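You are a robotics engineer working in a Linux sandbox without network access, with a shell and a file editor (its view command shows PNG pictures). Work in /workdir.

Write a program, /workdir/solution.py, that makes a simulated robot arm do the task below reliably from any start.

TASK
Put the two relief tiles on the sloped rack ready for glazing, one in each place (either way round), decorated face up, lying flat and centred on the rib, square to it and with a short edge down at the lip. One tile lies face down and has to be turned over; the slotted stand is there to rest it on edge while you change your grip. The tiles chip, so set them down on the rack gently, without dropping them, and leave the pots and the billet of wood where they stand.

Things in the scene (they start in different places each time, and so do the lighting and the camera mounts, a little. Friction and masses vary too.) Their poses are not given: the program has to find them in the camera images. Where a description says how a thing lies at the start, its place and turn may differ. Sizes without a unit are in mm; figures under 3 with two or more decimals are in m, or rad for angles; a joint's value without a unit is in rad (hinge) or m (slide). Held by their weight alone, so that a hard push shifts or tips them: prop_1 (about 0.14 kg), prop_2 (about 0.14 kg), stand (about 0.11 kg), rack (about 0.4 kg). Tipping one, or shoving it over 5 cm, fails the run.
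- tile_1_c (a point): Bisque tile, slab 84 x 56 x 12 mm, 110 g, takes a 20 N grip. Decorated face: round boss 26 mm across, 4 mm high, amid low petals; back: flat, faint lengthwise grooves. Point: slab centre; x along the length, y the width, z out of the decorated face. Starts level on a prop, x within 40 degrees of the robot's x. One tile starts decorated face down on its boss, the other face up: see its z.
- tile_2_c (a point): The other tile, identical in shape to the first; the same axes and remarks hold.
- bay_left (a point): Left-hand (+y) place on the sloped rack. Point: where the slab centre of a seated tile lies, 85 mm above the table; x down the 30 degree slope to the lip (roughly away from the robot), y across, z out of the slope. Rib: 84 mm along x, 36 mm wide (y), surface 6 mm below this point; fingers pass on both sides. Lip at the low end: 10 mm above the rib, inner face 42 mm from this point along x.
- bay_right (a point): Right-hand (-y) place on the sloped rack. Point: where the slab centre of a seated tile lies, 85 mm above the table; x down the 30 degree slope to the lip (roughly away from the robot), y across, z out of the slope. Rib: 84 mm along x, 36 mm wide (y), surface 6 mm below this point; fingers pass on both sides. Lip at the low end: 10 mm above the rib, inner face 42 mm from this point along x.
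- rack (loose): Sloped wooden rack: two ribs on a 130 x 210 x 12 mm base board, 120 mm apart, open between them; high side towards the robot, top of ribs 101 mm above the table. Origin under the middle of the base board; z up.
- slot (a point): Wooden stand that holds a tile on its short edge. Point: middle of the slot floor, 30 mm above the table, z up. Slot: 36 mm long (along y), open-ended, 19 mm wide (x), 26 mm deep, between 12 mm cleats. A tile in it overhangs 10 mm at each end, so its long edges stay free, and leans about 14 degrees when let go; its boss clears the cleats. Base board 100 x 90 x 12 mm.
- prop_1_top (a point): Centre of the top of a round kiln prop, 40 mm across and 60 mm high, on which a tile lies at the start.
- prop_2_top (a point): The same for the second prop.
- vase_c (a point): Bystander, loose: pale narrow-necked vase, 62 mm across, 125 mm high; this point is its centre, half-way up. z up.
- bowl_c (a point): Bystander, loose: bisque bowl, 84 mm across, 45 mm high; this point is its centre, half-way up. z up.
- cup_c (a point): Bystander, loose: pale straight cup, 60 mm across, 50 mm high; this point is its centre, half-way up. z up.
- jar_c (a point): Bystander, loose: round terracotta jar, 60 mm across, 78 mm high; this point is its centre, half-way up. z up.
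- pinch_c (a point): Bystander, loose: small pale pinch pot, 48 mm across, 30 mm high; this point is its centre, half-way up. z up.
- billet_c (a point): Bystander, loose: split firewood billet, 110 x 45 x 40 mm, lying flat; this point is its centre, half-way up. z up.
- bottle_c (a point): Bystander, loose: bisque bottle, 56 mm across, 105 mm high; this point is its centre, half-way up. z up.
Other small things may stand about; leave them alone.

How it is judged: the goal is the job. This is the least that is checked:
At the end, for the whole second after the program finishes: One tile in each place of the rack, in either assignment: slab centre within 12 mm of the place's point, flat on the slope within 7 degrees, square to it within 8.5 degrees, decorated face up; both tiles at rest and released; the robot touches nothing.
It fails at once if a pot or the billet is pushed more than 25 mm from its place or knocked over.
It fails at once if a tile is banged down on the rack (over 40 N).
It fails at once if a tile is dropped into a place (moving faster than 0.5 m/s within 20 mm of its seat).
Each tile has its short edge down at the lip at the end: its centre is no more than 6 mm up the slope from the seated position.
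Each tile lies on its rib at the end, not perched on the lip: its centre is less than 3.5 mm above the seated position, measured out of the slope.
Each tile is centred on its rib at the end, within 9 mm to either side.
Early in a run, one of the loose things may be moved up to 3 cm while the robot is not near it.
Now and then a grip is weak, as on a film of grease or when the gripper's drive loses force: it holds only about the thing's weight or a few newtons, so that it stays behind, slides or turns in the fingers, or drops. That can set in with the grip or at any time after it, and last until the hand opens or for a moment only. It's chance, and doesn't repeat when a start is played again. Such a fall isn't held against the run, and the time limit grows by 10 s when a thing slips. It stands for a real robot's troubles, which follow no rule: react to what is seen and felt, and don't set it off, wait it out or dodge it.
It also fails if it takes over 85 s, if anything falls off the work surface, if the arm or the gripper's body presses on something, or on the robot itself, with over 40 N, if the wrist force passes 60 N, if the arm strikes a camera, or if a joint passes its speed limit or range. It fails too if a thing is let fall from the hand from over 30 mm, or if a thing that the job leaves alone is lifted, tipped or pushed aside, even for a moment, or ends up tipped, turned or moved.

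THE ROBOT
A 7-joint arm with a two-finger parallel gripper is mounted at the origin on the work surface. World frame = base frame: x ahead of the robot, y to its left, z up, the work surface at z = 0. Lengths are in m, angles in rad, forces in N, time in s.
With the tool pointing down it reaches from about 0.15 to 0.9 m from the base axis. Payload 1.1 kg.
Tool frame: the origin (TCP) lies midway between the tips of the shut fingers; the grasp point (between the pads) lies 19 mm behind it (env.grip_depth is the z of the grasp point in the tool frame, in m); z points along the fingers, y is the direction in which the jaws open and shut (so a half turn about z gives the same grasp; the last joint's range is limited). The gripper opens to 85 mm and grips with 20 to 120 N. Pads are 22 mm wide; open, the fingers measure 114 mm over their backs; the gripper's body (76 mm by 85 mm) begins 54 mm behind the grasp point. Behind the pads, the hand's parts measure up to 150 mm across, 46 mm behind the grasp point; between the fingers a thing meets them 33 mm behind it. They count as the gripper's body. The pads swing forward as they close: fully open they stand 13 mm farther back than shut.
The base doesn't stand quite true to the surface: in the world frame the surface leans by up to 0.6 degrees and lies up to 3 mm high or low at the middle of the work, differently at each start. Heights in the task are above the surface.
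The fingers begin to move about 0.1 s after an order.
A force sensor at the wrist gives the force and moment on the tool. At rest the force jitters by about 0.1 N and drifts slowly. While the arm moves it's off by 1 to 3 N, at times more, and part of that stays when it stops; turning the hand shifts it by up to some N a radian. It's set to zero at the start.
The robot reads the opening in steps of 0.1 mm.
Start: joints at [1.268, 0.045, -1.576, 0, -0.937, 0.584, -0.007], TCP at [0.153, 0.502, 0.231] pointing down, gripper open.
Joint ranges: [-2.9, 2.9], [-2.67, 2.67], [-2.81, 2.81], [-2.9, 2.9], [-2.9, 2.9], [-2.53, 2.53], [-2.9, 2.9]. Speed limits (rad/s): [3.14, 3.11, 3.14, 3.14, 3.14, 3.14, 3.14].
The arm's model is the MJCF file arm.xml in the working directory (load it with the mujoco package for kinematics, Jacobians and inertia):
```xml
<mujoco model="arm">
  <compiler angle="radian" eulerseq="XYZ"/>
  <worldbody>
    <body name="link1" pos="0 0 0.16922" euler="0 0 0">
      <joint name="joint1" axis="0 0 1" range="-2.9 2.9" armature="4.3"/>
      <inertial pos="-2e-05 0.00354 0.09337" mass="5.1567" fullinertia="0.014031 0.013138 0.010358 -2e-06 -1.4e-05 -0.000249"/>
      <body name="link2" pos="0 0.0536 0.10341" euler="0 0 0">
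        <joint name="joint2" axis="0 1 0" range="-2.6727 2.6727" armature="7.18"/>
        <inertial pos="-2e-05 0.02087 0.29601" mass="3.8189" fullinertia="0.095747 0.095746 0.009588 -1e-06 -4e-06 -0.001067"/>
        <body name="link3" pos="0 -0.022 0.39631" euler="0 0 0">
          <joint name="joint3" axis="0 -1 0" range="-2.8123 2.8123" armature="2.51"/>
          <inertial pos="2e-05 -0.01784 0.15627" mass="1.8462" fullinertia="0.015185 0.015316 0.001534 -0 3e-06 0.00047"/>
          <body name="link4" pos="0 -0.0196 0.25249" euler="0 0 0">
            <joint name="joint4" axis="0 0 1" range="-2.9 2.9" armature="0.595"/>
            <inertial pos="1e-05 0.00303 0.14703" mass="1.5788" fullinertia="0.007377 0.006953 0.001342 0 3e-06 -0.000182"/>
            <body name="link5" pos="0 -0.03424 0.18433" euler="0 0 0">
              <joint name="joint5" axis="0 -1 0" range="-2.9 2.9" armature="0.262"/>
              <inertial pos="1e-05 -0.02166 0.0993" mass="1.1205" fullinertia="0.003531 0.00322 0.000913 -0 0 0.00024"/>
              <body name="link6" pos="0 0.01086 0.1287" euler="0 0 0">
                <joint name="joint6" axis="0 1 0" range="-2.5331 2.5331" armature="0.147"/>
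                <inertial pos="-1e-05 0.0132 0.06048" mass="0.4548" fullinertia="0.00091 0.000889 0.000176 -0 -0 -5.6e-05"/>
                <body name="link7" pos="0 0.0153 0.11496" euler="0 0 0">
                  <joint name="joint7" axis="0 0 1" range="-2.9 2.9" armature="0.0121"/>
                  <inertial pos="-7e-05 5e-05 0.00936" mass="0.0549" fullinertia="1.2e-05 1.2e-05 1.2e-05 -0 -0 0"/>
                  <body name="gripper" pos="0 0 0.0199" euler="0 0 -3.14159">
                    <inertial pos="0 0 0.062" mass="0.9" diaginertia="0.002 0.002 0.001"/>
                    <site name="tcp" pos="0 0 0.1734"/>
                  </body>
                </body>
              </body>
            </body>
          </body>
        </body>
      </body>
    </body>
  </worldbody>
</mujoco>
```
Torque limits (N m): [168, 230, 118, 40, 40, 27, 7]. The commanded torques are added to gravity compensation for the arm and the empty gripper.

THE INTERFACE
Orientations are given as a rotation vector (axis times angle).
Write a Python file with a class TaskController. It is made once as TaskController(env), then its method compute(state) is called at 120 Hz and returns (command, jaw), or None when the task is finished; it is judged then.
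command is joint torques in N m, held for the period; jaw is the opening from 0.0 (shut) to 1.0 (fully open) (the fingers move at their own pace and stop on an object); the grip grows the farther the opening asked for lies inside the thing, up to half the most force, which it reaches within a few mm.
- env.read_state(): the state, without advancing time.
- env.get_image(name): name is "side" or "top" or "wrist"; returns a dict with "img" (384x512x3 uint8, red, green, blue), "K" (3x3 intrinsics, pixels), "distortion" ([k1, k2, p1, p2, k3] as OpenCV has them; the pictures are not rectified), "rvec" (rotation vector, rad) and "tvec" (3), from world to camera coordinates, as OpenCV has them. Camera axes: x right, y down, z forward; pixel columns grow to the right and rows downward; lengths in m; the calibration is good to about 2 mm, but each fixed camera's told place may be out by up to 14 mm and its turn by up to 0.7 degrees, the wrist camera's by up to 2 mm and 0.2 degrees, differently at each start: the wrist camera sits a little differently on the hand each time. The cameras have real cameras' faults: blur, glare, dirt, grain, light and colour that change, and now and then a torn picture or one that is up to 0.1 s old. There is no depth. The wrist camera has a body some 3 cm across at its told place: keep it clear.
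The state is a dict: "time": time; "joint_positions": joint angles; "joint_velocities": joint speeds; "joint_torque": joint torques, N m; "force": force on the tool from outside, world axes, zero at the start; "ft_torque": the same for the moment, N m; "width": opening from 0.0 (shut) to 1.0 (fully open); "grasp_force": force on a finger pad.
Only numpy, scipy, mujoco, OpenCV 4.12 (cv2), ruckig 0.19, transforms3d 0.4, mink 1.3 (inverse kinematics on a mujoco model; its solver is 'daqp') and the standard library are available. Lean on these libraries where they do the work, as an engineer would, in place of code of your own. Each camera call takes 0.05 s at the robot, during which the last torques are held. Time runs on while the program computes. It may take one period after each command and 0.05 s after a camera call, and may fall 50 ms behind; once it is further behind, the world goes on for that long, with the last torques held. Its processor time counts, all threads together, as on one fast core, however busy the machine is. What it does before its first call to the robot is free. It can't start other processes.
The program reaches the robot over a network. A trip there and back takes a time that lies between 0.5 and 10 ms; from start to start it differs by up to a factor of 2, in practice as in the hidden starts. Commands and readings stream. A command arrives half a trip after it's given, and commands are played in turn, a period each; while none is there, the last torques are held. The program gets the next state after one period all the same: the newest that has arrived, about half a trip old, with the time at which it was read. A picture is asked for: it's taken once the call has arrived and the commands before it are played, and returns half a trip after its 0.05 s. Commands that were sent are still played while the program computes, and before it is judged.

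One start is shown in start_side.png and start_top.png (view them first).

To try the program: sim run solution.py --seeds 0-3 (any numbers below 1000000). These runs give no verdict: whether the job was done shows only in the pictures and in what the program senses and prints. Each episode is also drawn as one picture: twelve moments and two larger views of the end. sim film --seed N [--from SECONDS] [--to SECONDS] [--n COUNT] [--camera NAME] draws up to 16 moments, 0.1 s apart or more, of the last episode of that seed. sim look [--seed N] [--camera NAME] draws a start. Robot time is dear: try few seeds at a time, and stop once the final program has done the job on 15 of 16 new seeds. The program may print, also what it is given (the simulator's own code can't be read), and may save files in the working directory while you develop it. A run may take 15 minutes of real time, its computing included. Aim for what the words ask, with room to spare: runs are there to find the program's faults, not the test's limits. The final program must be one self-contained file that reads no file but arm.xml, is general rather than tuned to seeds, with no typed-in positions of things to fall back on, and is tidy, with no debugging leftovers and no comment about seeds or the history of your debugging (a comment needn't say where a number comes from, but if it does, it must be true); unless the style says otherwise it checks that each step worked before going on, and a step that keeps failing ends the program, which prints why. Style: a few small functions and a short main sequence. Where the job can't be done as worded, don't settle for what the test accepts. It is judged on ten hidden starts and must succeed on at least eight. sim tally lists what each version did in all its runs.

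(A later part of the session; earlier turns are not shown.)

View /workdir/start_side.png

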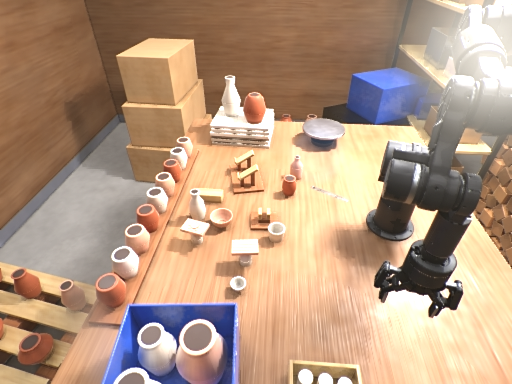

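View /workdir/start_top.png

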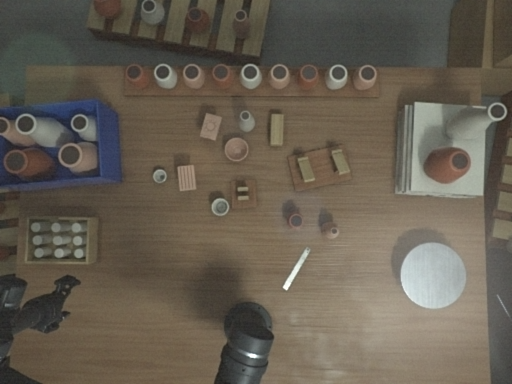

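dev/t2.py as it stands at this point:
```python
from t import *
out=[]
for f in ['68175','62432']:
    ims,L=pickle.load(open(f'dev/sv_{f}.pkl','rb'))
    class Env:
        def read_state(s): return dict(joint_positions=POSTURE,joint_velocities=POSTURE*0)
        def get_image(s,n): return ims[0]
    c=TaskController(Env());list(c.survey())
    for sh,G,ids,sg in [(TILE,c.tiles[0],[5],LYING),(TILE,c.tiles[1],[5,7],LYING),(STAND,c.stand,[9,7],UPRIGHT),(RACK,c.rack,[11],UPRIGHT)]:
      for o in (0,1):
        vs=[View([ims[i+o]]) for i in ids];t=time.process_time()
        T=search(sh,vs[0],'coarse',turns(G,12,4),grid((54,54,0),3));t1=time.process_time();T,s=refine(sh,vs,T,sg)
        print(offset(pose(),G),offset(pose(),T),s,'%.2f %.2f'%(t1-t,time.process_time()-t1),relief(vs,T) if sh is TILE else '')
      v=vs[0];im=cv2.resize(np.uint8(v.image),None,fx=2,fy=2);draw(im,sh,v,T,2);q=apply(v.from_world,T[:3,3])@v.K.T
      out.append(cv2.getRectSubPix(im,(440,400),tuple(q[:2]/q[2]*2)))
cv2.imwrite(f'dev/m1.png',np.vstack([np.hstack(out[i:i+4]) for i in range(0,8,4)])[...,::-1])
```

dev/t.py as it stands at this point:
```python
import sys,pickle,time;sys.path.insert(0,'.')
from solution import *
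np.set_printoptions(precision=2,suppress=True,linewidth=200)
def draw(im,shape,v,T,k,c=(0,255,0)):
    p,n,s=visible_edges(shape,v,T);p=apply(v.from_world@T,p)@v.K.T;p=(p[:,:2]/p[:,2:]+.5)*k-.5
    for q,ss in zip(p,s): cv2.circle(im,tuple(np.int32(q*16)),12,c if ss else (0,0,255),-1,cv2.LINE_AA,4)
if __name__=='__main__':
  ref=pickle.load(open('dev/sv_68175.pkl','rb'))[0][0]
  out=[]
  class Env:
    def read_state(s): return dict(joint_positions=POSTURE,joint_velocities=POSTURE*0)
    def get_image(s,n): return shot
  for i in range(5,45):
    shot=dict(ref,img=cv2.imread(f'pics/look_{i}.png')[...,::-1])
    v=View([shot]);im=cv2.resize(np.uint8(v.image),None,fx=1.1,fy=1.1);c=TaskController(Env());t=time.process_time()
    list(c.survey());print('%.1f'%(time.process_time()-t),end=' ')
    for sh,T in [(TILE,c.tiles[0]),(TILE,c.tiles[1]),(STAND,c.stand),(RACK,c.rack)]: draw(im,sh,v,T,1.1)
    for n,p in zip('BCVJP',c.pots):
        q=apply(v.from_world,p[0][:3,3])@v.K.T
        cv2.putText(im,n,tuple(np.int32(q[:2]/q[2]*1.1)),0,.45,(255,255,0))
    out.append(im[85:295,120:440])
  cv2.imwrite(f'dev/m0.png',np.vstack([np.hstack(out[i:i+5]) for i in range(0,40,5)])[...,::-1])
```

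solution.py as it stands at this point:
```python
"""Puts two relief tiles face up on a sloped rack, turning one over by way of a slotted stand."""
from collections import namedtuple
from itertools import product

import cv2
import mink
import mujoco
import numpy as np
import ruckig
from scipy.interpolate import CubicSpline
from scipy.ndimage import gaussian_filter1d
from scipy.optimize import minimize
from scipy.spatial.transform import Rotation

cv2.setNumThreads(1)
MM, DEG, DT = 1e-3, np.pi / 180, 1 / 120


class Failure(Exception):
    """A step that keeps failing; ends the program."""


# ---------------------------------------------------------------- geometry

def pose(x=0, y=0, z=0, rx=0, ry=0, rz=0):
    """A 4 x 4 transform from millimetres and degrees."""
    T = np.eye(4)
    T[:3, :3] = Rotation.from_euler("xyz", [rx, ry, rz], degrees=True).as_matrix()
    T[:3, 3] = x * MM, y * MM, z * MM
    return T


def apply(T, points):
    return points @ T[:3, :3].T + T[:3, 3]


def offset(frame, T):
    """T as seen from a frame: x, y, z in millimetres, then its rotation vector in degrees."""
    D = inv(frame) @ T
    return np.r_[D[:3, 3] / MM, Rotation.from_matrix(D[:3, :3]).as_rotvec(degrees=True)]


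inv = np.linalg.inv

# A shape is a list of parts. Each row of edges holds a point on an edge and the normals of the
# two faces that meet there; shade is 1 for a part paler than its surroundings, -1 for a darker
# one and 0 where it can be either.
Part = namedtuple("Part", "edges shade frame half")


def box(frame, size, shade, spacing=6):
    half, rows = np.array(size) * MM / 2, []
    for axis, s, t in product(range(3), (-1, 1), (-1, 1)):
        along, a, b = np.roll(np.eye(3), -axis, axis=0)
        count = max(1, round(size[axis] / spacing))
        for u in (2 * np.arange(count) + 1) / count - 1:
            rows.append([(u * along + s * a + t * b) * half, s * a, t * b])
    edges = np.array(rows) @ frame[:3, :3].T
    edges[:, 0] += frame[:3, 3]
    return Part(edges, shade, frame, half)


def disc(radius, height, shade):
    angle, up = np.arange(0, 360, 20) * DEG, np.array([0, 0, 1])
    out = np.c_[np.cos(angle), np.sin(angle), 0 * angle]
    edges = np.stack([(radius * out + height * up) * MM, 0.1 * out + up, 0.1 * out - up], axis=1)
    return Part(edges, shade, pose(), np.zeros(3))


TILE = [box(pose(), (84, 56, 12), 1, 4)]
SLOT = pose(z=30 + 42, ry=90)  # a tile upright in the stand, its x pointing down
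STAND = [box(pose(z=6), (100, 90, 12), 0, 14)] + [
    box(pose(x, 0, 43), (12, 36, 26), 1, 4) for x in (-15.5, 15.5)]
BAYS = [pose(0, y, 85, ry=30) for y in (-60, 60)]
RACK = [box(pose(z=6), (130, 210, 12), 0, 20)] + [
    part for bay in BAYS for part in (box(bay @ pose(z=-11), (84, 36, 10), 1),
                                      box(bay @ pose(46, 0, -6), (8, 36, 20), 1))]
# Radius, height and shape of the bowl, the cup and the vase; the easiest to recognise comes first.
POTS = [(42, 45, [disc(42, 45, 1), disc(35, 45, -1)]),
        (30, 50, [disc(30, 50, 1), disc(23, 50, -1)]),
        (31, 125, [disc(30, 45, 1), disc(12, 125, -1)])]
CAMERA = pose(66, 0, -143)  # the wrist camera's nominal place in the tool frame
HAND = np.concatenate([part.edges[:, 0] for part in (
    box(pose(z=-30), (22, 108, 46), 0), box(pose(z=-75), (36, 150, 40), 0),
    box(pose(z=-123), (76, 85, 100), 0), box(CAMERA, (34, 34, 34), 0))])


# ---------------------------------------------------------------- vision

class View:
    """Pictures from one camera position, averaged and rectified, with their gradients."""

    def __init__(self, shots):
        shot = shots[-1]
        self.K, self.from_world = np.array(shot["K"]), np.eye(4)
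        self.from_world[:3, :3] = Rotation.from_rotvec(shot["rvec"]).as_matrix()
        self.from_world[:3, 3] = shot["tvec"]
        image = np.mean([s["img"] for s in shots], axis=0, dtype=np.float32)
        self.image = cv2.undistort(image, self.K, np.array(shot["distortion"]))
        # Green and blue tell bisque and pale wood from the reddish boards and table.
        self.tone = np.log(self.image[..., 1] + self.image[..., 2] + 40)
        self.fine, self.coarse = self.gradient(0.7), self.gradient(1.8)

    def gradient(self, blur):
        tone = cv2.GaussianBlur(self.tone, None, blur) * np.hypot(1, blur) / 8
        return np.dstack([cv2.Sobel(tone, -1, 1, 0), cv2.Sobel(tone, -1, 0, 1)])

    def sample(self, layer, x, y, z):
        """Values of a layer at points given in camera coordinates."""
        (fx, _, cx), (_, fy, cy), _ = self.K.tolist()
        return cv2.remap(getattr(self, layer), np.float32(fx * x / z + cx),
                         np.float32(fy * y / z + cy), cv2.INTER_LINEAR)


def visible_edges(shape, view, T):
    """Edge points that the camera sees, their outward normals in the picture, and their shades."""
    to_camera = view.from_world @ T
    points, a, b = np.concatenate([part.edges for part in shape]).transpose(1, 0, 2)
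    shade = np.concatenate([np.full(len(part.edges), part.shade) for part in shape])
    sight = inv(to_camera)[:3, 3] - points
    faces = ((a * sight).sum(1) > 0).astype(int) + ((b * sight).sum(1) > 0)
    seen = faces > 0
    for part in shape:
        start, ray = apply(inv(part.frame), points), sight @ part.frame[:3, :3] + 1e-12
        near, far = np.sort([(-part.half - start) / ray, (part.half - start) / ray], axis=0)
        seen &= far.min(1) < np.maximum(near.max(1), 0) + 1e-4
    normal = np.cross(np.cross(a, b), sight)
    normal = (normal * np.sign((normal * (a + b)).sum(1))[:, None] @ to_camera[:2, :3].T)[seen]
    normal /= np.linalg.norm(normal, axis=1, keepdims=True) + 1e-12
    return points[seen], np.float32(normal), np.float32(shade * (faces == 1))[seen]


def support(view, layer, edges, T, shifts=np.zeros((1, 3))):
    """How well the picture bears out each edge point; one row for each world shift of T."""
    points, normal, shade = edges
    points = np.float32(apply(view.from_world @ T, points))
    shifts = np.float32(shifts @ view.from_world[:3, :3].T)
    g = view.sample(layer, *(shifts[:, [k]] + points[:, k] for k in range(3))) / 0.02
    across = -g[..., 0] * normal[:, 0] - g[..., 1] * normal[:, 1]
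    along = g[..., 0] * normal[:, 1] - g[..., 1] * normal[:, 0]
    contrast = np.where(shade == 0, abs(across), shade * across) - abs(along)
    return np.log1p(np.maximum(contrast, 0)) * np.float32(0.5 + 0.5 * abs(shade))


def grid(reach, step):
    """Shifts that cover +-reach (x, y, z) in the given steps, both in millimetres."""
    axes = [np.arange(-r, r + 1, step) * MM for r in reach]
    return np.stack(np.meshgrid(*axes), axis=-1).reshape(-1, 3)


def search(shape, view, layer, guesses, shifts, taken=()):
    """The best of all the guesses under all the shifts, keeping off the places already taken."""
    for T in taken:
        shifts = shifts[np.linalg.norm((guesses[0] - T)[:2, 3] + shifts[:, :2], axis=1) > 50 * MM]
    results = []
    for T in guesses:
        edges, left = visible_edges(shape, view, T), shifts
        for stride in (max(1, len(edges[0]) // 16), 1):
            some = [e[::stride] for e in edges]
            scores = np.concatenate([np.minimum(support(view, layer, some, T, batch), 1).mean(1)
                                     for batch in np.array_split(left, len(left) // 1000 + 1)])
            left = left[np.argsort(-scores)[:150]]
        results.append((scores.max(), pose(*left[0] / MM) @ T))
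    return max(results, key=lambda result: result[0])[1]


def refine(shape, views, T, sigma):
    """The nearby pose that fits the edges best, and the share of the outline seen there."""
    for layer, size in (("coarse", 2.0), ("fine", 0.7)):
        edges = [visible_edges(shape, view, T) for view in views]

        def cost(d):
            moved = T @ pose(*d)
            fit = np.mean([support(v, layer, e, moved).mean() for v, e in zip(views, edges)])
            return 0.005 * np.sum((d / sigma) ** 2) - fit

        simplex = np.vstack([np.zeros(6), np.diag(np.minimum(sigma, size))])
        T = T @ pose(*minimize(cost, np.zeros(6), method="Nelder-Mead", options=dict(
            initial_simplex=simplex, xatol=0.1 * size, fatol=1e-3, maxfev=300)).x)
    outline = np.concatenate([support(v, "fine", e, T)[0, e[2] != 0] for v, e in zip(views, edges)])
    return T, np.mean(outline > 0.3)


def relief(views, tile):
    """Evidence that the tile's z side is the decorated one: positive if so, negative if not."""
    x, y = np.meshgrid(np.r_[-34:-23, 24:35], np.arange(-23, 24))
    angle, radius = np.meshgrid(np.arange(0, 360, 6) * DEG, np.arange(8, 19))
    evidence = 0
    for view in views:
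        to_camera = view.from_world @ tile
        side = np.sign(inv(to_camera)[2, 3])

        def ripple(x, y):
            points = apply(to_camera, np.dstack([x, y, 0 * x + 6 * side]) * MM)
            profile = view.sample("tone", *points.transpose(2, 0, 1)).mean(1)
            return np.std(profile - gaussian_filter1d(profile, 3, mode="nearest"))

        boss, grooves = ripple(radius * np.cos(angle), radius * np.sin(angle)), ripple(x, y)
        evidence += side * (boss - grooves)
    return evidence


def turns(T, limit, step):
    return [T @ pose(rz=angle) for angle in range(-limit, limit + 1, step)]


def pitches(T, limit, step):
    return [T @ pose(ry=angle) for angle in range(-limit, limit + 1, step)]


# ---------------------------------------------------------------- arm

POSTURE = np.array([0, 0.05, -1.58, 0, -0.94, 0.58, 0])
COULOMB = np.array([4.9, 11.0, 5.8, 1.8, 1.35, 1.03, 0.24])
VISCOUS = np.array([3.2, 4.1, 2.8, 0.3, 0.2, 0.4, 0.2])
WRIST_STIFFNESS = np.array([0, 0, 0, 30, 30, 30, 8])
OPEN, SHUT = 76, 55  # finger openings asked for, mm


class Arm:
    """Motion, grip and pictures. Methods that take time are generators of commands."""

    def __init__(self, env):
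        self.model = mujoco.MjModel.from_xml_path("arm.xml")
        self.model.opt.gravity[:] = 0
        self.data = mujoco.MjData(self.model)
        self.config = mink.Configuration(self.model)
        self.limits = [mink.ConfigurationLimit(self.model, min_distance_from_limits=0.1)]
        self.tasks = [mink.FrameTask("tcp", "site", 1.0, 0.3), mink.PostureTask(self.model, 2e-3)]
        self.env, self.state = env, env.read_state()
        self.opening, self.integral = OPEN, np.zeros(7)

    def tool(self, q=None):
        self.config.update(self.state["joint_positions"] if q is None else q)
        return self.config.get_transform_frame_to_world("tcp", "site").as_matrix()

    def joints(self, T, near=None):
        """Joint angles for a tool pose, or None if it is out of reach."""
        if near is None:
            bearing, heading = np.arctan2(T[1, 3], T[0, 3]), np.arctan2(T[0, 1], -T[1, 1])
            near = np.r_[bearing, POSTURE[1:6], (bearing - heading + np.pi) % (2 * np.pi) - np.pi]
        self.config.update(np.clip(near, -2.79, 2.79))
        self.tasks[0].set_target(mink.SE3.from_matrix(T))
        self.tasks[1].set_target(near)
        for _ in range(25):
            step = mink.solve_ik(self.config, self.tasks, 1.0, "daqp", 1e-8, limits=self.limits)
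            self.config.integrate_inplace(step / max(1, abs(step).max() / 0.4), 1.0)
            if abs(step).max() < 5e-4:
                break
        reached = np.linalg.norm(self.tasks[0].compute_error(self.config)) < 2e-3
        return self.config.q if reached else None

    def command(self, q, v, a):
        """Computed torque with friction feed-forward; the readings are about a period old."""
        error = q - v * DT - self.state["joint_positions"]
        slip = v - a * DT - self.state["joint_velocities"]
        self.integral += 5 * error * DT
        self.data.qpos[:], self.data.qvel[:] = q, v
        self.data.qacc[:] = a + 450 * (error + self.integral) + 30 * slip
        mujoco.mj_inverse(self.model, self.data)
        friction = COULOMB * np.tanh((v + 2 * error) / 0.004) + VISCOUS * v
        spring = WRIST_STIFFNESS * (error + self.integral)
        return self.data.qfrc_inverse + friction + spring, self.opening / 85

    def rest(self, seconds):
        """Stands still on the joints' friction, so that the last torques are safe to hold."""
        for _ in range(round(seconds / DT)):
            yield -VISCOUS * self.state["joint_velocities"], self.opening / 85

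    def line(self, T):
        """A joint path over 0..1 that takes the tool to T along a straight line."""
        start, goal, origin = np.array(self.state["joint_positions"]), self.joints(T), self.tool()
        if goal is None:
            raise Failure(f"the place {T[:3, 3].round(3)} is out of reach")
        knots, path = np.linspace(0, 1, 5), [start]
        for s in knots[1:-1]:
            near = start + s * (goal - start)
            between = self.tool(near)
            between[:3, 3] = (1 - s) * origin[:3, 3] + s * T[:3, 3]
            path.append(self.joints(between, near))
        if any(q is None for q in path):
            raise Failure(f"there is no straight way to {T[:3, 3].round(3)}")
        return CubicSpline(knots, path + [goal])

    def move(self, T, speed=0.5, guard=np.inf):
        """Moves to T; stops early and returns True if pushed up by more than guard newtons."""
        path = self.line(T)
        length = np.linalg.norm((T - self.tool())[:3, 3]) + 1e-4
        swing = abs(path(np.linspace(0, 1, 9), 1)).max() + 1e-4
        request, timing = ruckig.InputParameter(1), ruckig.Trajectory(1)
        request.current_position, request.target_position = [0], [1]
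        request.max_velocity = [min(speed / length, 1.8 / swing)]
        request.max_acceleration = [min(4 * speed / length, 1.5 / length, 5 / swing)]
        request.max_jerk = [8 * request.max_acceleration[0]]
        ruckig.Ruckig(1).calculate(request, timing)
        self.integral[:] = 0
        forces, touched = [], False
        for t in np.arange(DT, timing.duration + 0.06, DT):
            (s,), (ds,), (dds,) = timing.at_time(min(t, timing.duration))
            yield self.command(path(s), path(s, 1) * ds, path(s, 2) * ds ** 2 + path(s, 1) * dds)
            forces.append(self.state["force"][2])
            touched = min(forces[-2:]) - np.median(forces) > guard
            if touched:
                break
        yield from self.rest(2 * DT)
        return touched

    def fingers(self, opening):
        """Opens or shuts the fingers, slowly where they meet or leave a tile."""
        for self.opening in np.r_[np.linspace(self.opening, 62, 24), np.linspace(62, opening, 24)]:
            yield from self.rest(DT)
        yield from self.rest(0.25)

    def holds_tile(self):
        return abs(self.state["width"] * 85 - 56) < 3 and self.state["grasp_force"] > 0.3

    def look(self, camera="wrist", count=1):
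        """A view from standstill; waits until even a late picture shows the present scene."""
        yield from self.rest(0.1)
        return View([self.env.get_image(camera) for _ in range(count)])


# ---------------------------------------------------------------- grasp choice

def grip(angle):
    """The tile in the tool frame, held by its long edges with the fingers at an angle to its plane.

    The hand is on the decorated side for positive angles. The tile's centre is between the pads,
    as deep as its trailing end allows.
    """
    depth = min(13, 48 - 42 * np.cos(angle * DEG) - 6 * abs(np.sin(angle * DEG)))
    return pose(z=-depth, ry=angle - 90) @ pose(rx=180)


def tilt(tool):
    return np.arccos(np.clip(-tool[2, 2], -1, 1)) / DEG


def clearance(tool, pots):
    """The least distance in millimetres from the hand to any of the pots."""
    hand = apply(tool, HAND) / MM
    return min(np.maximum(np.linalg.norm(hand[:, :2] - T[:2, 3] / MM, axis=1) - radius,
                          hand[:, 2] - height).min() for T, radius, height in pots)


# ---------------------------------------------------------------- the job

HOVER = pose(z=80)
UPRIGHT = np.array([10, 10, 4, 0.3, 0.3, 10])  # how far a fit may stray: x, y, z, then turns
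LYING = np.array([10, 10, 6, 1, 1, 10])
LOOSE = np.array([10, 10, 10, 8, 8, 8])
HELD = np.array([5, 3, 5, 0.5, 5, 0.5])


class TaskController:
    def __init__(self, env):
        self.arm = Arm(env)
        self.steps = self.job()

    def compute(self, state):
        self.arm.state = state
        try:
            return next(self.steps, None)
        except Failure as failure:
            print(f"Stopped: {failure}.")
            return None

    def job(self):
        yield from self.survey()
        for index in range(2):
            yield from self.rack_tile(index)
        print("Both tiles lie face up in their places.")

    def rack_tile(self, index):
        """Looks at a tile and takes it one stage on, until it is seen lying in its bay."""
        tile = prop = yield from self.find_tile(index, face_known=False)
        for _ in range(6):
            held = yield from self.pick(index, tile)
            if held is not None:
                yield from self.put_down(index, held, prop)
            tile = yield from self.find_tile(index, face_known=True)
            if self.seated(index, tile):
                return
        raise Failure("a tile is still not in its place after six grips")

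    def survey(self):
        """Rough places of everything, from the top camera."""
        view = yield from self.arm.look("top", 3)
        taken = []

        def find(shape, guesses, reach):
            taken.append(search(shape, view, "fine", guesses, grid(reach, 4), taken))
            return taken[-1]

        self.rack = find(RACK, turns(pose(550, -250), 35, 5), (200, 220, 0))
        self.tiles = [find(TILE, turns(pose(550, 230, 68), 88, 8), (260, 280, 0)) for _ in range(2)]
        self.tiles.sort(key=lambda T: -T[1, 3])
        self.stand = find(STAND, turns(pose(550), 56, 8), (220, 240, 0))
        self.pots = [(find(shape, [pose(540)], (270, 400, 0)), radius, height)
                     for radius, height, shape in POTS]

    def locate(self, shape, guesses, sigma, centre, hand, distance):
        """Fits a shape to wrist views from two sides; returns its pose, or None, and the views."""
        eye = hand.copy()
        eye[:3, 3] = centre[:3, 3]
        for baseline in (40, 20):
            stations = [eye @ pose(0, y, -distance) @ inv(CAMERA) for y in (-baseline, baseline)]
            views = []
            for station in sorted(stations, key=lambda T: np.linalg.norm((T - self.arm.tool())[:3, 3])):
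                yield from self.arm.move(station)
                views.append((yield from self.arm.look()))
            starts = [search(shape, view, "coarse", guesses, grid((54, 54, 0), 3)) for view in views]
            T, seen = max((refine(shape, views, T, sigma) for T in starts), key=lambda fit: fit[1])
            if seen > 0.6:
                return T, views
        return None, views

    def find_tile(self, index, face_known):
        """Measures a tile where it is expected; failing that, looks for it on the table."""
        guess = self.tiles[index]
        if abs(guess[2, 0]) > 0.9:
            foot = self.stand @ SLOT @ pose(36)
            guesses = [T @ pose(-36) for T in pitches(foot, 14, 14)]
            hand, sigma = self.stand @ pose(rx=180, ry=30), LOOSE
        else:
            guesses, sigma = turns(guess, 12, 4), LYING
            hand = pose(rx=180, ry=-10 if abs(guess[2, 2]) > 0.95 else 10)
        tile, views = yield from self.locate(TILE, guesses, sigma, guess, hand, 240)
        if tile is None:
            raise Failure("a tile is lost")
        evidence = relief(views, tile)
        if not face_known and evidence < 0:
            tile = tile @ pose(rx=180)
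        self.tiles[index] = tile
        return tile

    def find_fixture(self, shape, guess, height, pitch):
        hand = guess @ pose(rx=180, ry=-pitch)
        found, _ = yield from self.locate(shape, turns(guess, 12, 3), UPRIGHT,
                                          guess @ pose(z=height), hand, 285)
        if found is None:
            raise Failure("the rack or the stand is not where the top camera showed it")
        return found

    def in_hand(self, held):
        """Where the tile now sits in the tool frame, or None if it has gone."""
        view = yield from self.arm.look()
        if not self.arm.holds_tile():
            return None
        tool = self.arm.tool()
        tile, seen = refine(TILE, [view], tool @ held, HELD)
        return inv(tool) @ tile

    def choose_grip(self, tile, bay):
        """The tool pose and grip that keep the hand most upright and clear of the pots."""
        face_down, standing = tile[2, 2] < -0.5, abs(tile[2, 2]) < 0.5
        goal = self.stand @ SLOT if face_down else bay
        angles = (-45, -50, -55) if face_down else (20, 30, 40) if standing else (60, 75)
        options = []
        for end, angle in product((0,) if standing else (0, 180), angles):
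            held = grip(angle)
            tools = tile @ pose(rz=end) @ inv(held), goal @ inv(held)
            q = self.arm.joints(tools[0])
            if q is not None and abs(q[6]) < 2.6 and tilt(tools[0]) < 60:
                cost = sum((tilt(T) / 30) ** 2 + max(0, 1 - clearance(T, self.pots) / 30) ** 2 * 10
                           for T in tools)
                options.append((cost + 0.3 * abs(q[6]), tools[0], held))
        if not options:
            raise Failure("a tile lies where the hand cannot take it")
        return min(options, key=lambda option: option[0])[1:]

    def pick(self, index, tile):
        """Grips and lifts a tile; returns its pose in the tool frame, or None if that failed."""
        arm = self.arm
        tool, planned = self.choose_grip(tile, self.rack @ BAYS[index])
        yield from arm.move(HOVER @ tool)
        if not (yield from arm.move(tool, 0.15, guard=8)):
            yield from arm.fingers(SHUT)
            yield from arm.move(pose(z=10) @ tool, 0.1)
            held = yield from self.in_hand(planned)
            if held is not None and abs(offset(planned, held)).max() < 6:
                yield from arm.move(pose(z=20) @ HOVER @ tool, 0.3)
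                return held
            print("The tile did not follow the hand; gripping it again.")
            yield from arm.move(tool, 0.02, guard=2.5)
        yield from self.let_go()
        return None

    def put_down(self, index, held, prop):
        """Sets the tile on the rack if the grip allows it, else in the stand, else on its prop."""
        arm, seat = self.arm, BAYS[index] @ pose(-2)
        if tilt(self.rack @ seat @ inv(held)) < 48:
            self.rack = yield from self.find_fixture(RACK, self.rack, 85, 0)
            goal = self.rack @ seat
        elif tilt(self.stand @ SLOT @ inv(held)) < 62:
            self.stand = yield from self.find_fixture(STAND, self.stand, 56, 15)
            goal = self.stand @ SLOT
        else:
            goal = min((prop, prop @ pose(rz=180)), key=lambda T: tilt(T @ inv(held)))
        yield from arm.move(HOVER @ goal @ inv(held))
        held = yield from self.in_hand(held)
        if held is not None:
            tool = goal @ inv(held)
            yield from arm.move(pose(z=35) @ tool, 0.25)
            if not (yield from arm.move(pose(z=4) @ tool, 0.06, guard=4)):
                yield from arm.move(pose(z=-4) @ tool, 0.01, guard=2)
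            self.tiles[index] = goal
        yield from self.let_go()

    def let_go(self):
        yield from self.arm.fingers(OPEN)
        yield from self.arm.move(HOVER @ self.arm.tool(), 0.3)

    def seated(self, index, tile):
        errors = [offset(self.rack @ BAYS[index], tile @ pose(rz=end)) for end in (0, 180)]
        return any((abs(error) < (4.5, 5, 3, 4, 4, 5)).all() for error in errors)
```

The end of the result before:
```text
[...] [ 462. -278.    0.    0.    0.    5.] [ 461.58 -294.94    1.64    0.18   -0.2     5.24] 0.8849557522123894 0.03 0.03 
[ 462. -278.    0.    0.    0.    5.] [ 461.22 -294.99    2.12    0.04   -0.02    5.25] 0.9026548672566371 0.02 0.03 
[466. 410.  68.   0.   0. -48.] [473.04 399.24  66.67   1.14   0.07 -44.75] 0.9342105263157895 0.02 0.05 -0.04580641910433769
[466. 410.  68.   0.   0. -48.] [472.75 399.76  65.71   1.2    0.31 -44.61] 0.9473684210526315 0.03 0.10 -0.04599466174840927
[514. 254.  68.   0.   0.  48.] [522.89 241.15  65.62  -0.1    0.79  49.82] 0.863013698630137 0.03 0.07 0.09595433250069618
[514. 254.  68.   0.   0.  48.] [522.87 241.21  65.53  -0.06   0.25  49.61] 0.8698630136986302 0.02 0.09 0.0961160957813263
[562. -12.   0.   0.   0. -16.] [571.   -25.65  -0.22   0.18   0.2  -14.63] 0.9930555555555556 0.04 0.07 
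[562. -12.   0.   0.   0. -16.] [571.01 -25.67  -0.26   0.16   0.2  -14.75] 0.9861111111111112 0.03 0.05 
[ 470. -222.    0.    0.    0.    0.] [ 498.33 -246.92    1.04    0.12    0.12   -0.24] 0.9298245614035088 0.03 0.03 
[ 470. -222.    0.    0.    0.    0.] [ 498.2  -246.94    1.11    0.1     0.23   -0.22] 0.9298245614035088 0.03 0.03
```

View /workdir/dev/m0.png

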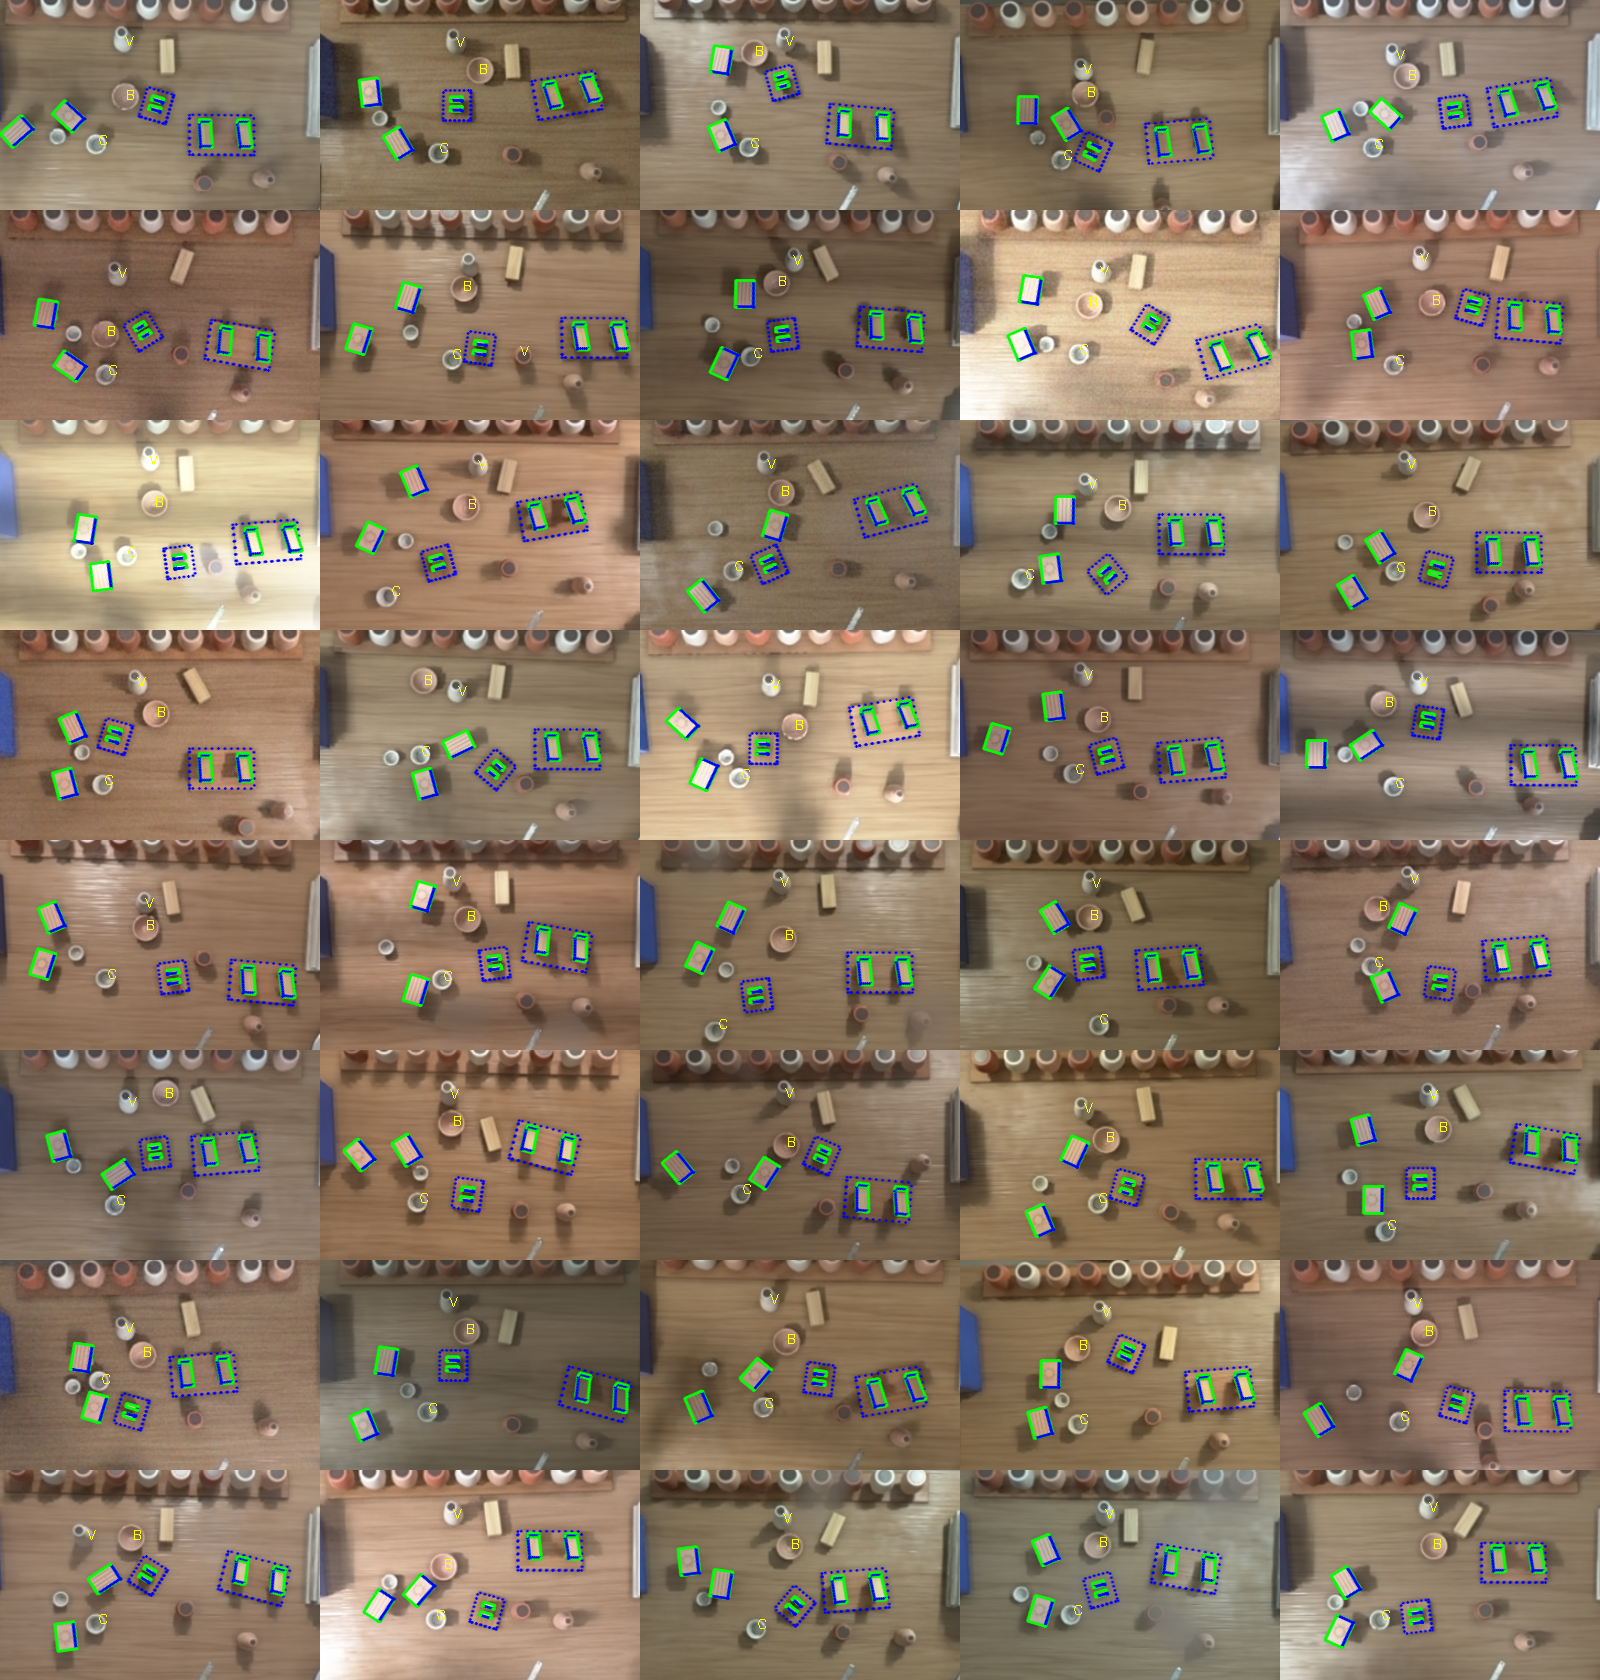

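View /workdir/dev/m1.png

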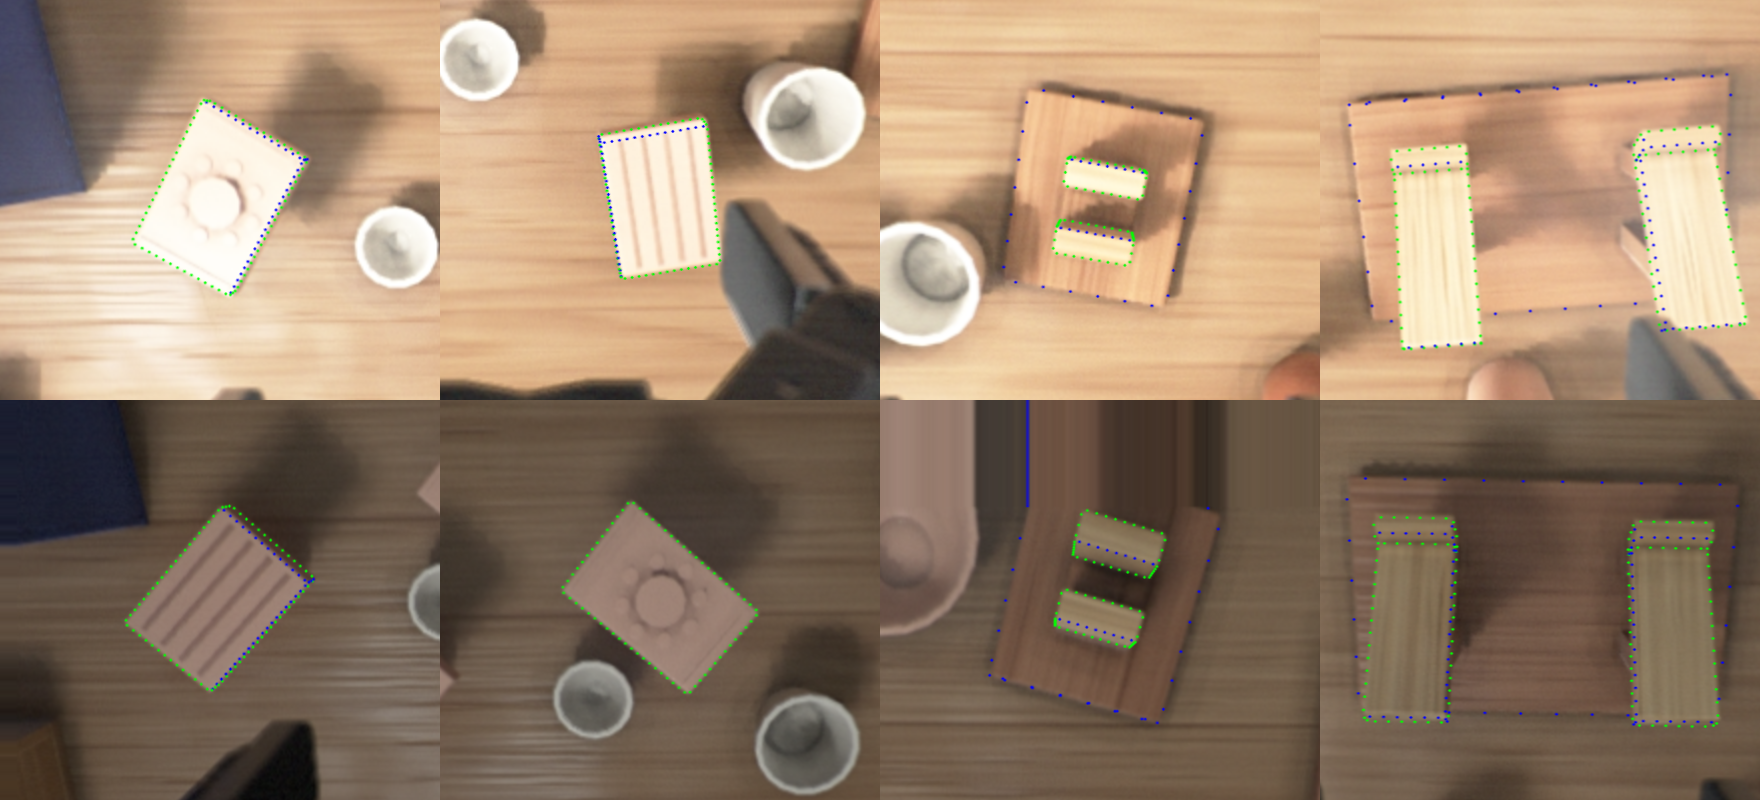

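```bash
cd /workdir; python - <<'E'
s=open('solution.py').read()
s=s.replace("np.log1p(np.maximum(contrast, 0)) * np.float32(0.5 + 0.5 * abs(shade))","np.log1p(np.maximum(contrast, 0))")
a=s.index('def refine');b=s.index('def relief')
s=s[:a]+'''def refine(shape, views, start, sigma):
    """The nearby pose that fits the edges best, with its score and the share of edges seen."""
    def cost(d):
        T = start @ pose(*d)
        fit = np.mean([support(v, layer, e, T).mean() for v, e in zip(views, edges)])
        return 0.005 * np.sum((d / sigma) ** 2) - fit

    d = np.zeros(6)
    for layer, size in (("coarse", 2.5), ("fine", 1.0), ("fine", 0.5)):
        edges = [visible_edges(shape, view, start @ pose(*d)) for view in views]
        simplex = d + np.vstack([np.zeros(6), np.diag(np.minimum(sigma, size))])
        d = minimize(cost, d, method="Nelder-Mead", options=dict(
            initial_simplex=simplex, xatol=0.15 * size, fatol=1e-3, maxfev=300)).x
    T = start @ pose(*d)
    seen = np.hstack([support(v, "fine", e, T) for v, e in zip(views, edges)]) > 0.3
    return Fit(T, -cost(d), seen.mean())


'''+s[b:]
s=s.replace('''class View:''','''Fit = namedtuple("Fit", "pose score seen")


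class View:''')
s=s.replace('''            T, seen = max((refine(shape, views, T, sigma) for T in starts), key=lambda fit: fit[1])
            if seen > 0.6:
                return T, views''','''            fit = max((refine(shape, views, T, sigma) for T in starts), key=lambda fit: fit.score)
            if fit.seen > 0.5:
                return fit.pose, views''')
s=s.replace('''        tile, seen = refine(TILE, [view], tool @ held, HELD)
        return inv(tool) @ tile''','''        return inv(tool) @ refine(TILE, [view], tool @ held, HELD).pose''')
s=s.replace("[10, 10, 6, 1, 1, 10]","[10, 10, 6, 0.4, 0.4, 10]")
open('solution.py','w').write(s)
E
sed -i 's/T,s=refine/T,_,s=refine/' dev/t2.py; OPENBLAS_NUM_THREADS=1 python dev/t2.py
cat > dev/wrap.py <<'E'

import pickle as _pk, time as _tm, traceback as _tb
np.set_printoptions(precision=1,suppress=True,linewidth=200)
_L=dict(shots=[],fits=[],log=[]); _A=[None]
def _t(): return '%5.1f'%_A[0].state['time']
_vi=View.__init__
def _v(s,shots,*a,**k): _vi(s,shots,*a,**k); s.id=len(_L['shots']); _L['shots'].append((shots,_A[0].tool(),_A[0].state['time']))
View.__init__=_v
_ref=refine
def refine(shape,views,start,sigma):
    f=_ref(shape,views,start,sigma); n='TILE' if shape is TILE else 'RACK' if shape is RACK else 'STAND'
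    _L['fits'].append((n,[v.id for v in views],start,sigma,f.pose,f.score,f.seen)); return f
_rel=relief
def relief(v,T):
    r=_rel(v,T); print(_t(),'   relief %.3f'%r); return r
_cmd=Arm.command
def _c(s,q,v,a): s.qd=q-v*DT; return _cmd(s,q,v,a)
Arm.command=_c
_mv=Arm.move
def _m(s,T,speed=.5,guard=np.inf):
    r=yield from _mv(s,T,speed,guard)
    if guard<99 and (r or speed<.03 or speed>.1): print(_t(),'   guarded',speed,r,(s.tool()-T)[:3,3]/MM,offset(T,s.tool())[3:],'tilt %.0f'%tilt(T))
    return r
Arm.move=_m
_TC=TaskController
class TaskController(_TC):
    def __init__(s,env): super().__init__(env); _A[0]=s.arm; s.arm.qd=None; [v.clear() for v in _L.values()]
    def locate(s,shape,*a,**k):
        r=yield from super().locate(shape,*a,**k); f=max([f for f in _L['fits'] if f[1]==_L['fits'][-1][1]],key=lambda f:f[5])
        print(_t(),f[0],offset(pose(),f[4])[:3],Rotation.from_matrix(f[4][:3,:3]).as_euler('yxz',degrees=True),'%.2f %.2f'%f[5:]); return r
    def in_hand(s,held,*a):
        r=yield from super().in_hand(held,*a); f=max([f for f in _L['fits'] if f[1]==_L['fits'][-1][1]],key=lambda f:f[5])
        print(_t(),'   held',None if r is None else offset(held,r),'%.2f %.2f'%f[5:],'w %.1f F %.1f'%(s.arm.state['width']*85,s.arm.state['grasp_force'])); return r
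    def seated(s,i,T):
        r=super().seated(i,T); o=offset(s.rack@BAYS[i],T)
        print(_t(),'   SEAT' if abs(o[:3]).max()<40 else '   slot',r,o if abs(o[:3]).max()<40 else offset(s.stand@SLOT,T)); return r
    def compute(s,st):
        s.arm.qd=None
        try: r=super().compute(st)
        except Exception: print(_tb.format_exc()); r=None
        if r is not None: _L['log'].append(np.r_[st['time'],st['joint_positions'],st['joint_positions'] if s.arm.qd is None else s.arm.qd,st['force'],st['width']*85,st['grasp_force'],r[1]*85,r[0],st['ft_torque']])
        if r is None:
            n='dev/r_%05d.pkl'%(int(_L['shots'][0][0][0]['tvec'][0]*1e6)%100000); _pk.dump(_L,open(n,'wb')); print(n)
        return r
E
cat > dev/run.sh <<'E'
cd /workdir; cat solution.py dev/wrap.py $2 > dev/logged.py; sim run dev/logged.py --seeds $1
E
cat > dev/show.py <<'E'
from t import *
import solution
L=pickle.load(open(f'dev/r_{sys.argv[1]}.pkl','rb'));out=[]
for i,(sh,T,t) in enumerate(L['shots']):
    v=View(sh);k=1.3;im=cv2.resize(np.uint8(v.image),None,fx=k,fy=k);c=(256,180)
    for n in ('TILE','RACK','STAND'):
      fs=[f for f in L['fits'] if i in f[1] and f[0]==n]
      if fs:
        f=max(fs,key=lambda f:f[5]);draw(im,getattr(solution,f[0]),v,f[4],k);q=apply(v.from_world,f[4][:3,3]+[0,0,0 if n=='TILE' else .05])@v.K.T;c=np.clip(q[:2]/q[2],(130,120),(382,264))
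    im=cv2.getRectSubPix(im,(320,300),(c[0]*k,c[1]*k));cv2.putText(im,'%d %.1f'%(i,t),(3,14),0,.5,(255,255,0));out.append(im)
while len(out)%6: out.append(out[0]*0)
cv2.imwrite('dev/m.png',np.vstack([np.hstack(out[i:i+6]) for i in range(0,len(out),6)])[...,::-1])
E
cat > dev/kin.py <<'E'
from t import *
class Env:
    def read_state(s): return dict(joint_positions=POSTURE,joint_velocities=POSTURE*0,force=np.zeros(3))
a=Arm(Env())
print(grip(60),grip(-45),sep='\n')
for n,T in [('up',pose(500,200,66)@inv(grip(60))),('down',pose(720,200,70,ry=180)@inv(grip(-45))),('downh',pose(720,200,170,ry=180)@inv(grip(-45))),('downflip',pose(720,200,70,rx=180,rz=-30)@inv(grip(-45))),('slot',pose(400)@SLOT@inv(grip(-50))),('slot',pose(400,rz=40)@SLOT@inv(grip(-50))),('re',pose(660,0,100)@SLOT@inv(grip(30))),('rack',pose(450,-200)@BAYS[0]@inv(grip(30)))]:
    t=time.process_time();print(n,T[:3,2],T[:3,0],a.joints(T),time.process_time()-t)
t=time.process_time();print(len(list(a.move(pose(500,200,200,rx=180)))),time.process_time()-t)
E
python dev/kin.py
```

```text
[518. 366.  68.   0.   0. -32.] [507.58 365.23  64.51   0.58   0.23 -32.32] 0.9736842105263158 0.02 0.05 0.04006015881896019
[518. 366.  68.   0.   0. -32.] [507.57 365.26  64.38   0.55   0.22 -32.29] 0.9736842105263158 0.02 0.06 0.040249887853860855
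[414. 178.  68.   0.   0.   8.] [406.79 175.82  74.85   0.03   0.03   9.22] 0.8552631578947368 0.02 0.08 -0.06400598958134651
[414. 178.  68.   0.   0.   8.] [406.77 175.82  74.84   0.05  -0.06   9.29] 0.8552631578947368 0.02 0.10 -0.06443674303591251
[486.   0.   0.   0.   0. -16.] [478.93   0.73   1.81   0.11   0.06  -9.76] 0.8803088803088803 0.03 0.06 
[486.   0.   0.   0.   0. -16.] [478.97   0.83   2.21   0.15   0.11  -9.66] 0.8841698841698842 0.03 0.11 
[ 466. -278.    0.    0.    0.    5.] [ 461.31 -294.85    1.98    0.21   -0.2     5.21] 0.8871794871794871 0.04 0.08 
[ 466. -278.    0.    0.    0.    5.] [ 461.33 -294.72    2.07    0.31   -0.14    5.21] 0.8871794871794871 0.04 0.08 
[466. 410.  68.   0.   0. -48.] [473.04 399.07  66.76   0.23   0.1  -44.72] 0.9473684210526315 0.04 0.10 -0.045786887407302856
[466. 410.  68.   0.   0. -48.] [473.05 399.03  66.76   0.29   0.18 -44.75] 0.956140350877193 0.03 0.05 -0.04626671224832535
[514. 254.  68.   0.   0.  48.] [522.86 241.23  65.52  -0.13   0.05  49.6 ] 0.8804347826086957 0.02 0.07 0.09637053310871124
[514. 254.  68.   0.   0.  48.] [522.83 241.14  65.6   -0.09   0.03  49.53] 0.8858695652173914 0.03 0.08 0.09561633691191673
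[562. -16.   0.   0.   0. -16.] [570.89 -25.66  -0.29   0.15   0.33 -14.62] 0.8686131386861314 0.02 0.08 
[562. -16.   0.   0.   0. -16.] [570.89 -25.6   -0.19   0.15   0.26 -14.8 ] 0.843065693430657 0.03 0.06 
[ 470. -222.    0.    0.    0.    0.] [ 498.68 -246.95    0.55    0.01   -0.23   -0.24] 0.9271844660194175 0.03 0.06 
[ 470. -222.    0.    0.    0.    0.] [ 498.65 -246.96    0.44   -0.01   -0.21   -0.24] 0.9271844660194175 0.03 0.05 
[[ 0.87 -0.    0.5   0.  ]
 [ 0.   -1.   -0.    0.  ]
 [ 0.5   0.   -0.87 -0.01]
 [ 0.    0.    0.    1.  ]]
[[-0.71 -0.    0.71  0.  ]
 [ 0.   -1.   -0.    0.  ]
 [ 0.71 -0.    0.71 -0.01]
 [ 0.    0.    0.    1.  ]]
up [ 0.5   0.   -0.87] [ 0.87 -0.    0.5 ] [ 0.59 -0.05 -2.2  -0.51 -0.57  0.03  0.95] 0.0021628030000000464
down [-0.71 -0.   -0.71] [ 0.71 -0.   -0.71] None 0.004744700000000046
downh [-0.71 -0.   -0.71] [ 0.71 -0.   -0.71] None 0.0041089919999999225
downflip [ 0.61 -0.35 -0.71] [-0.61  0.35 -0.71] [ 0.61  0.51 -1.67 -1.01 -0.65  0.21 -1.36] 0.0019120530000000802
slot [ 0.77 -0.   -0.64] [ 0.64 -0.    0.77] [ 0.03 -0.68 -2.71 -0.09 -0.86 -0.63  0.1 ] 0.00232777400000006
slot [ 0.59  0.49 -0.64] [0.49 0.41 0.77] [-0.84 -0.3  -2.59  1.02 -0.64  0.48 -2.14] 0.0024024769999999585
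re [-0.5   0.   -0.87] [ 0.87 -0.   -0.5 ] [-0.    0.82 -0.79 -0.   -0.81  1.24 -0.01] 0.0029541939999999656
rack [ 0.5   0.   -0.87] [ 0.87 -0.    0.5 ] [-0.83 -0.11 -2.19  0.55 -0.64  0.13 -1.17] 0.00208442200000003
112 0.03064257200000009
```

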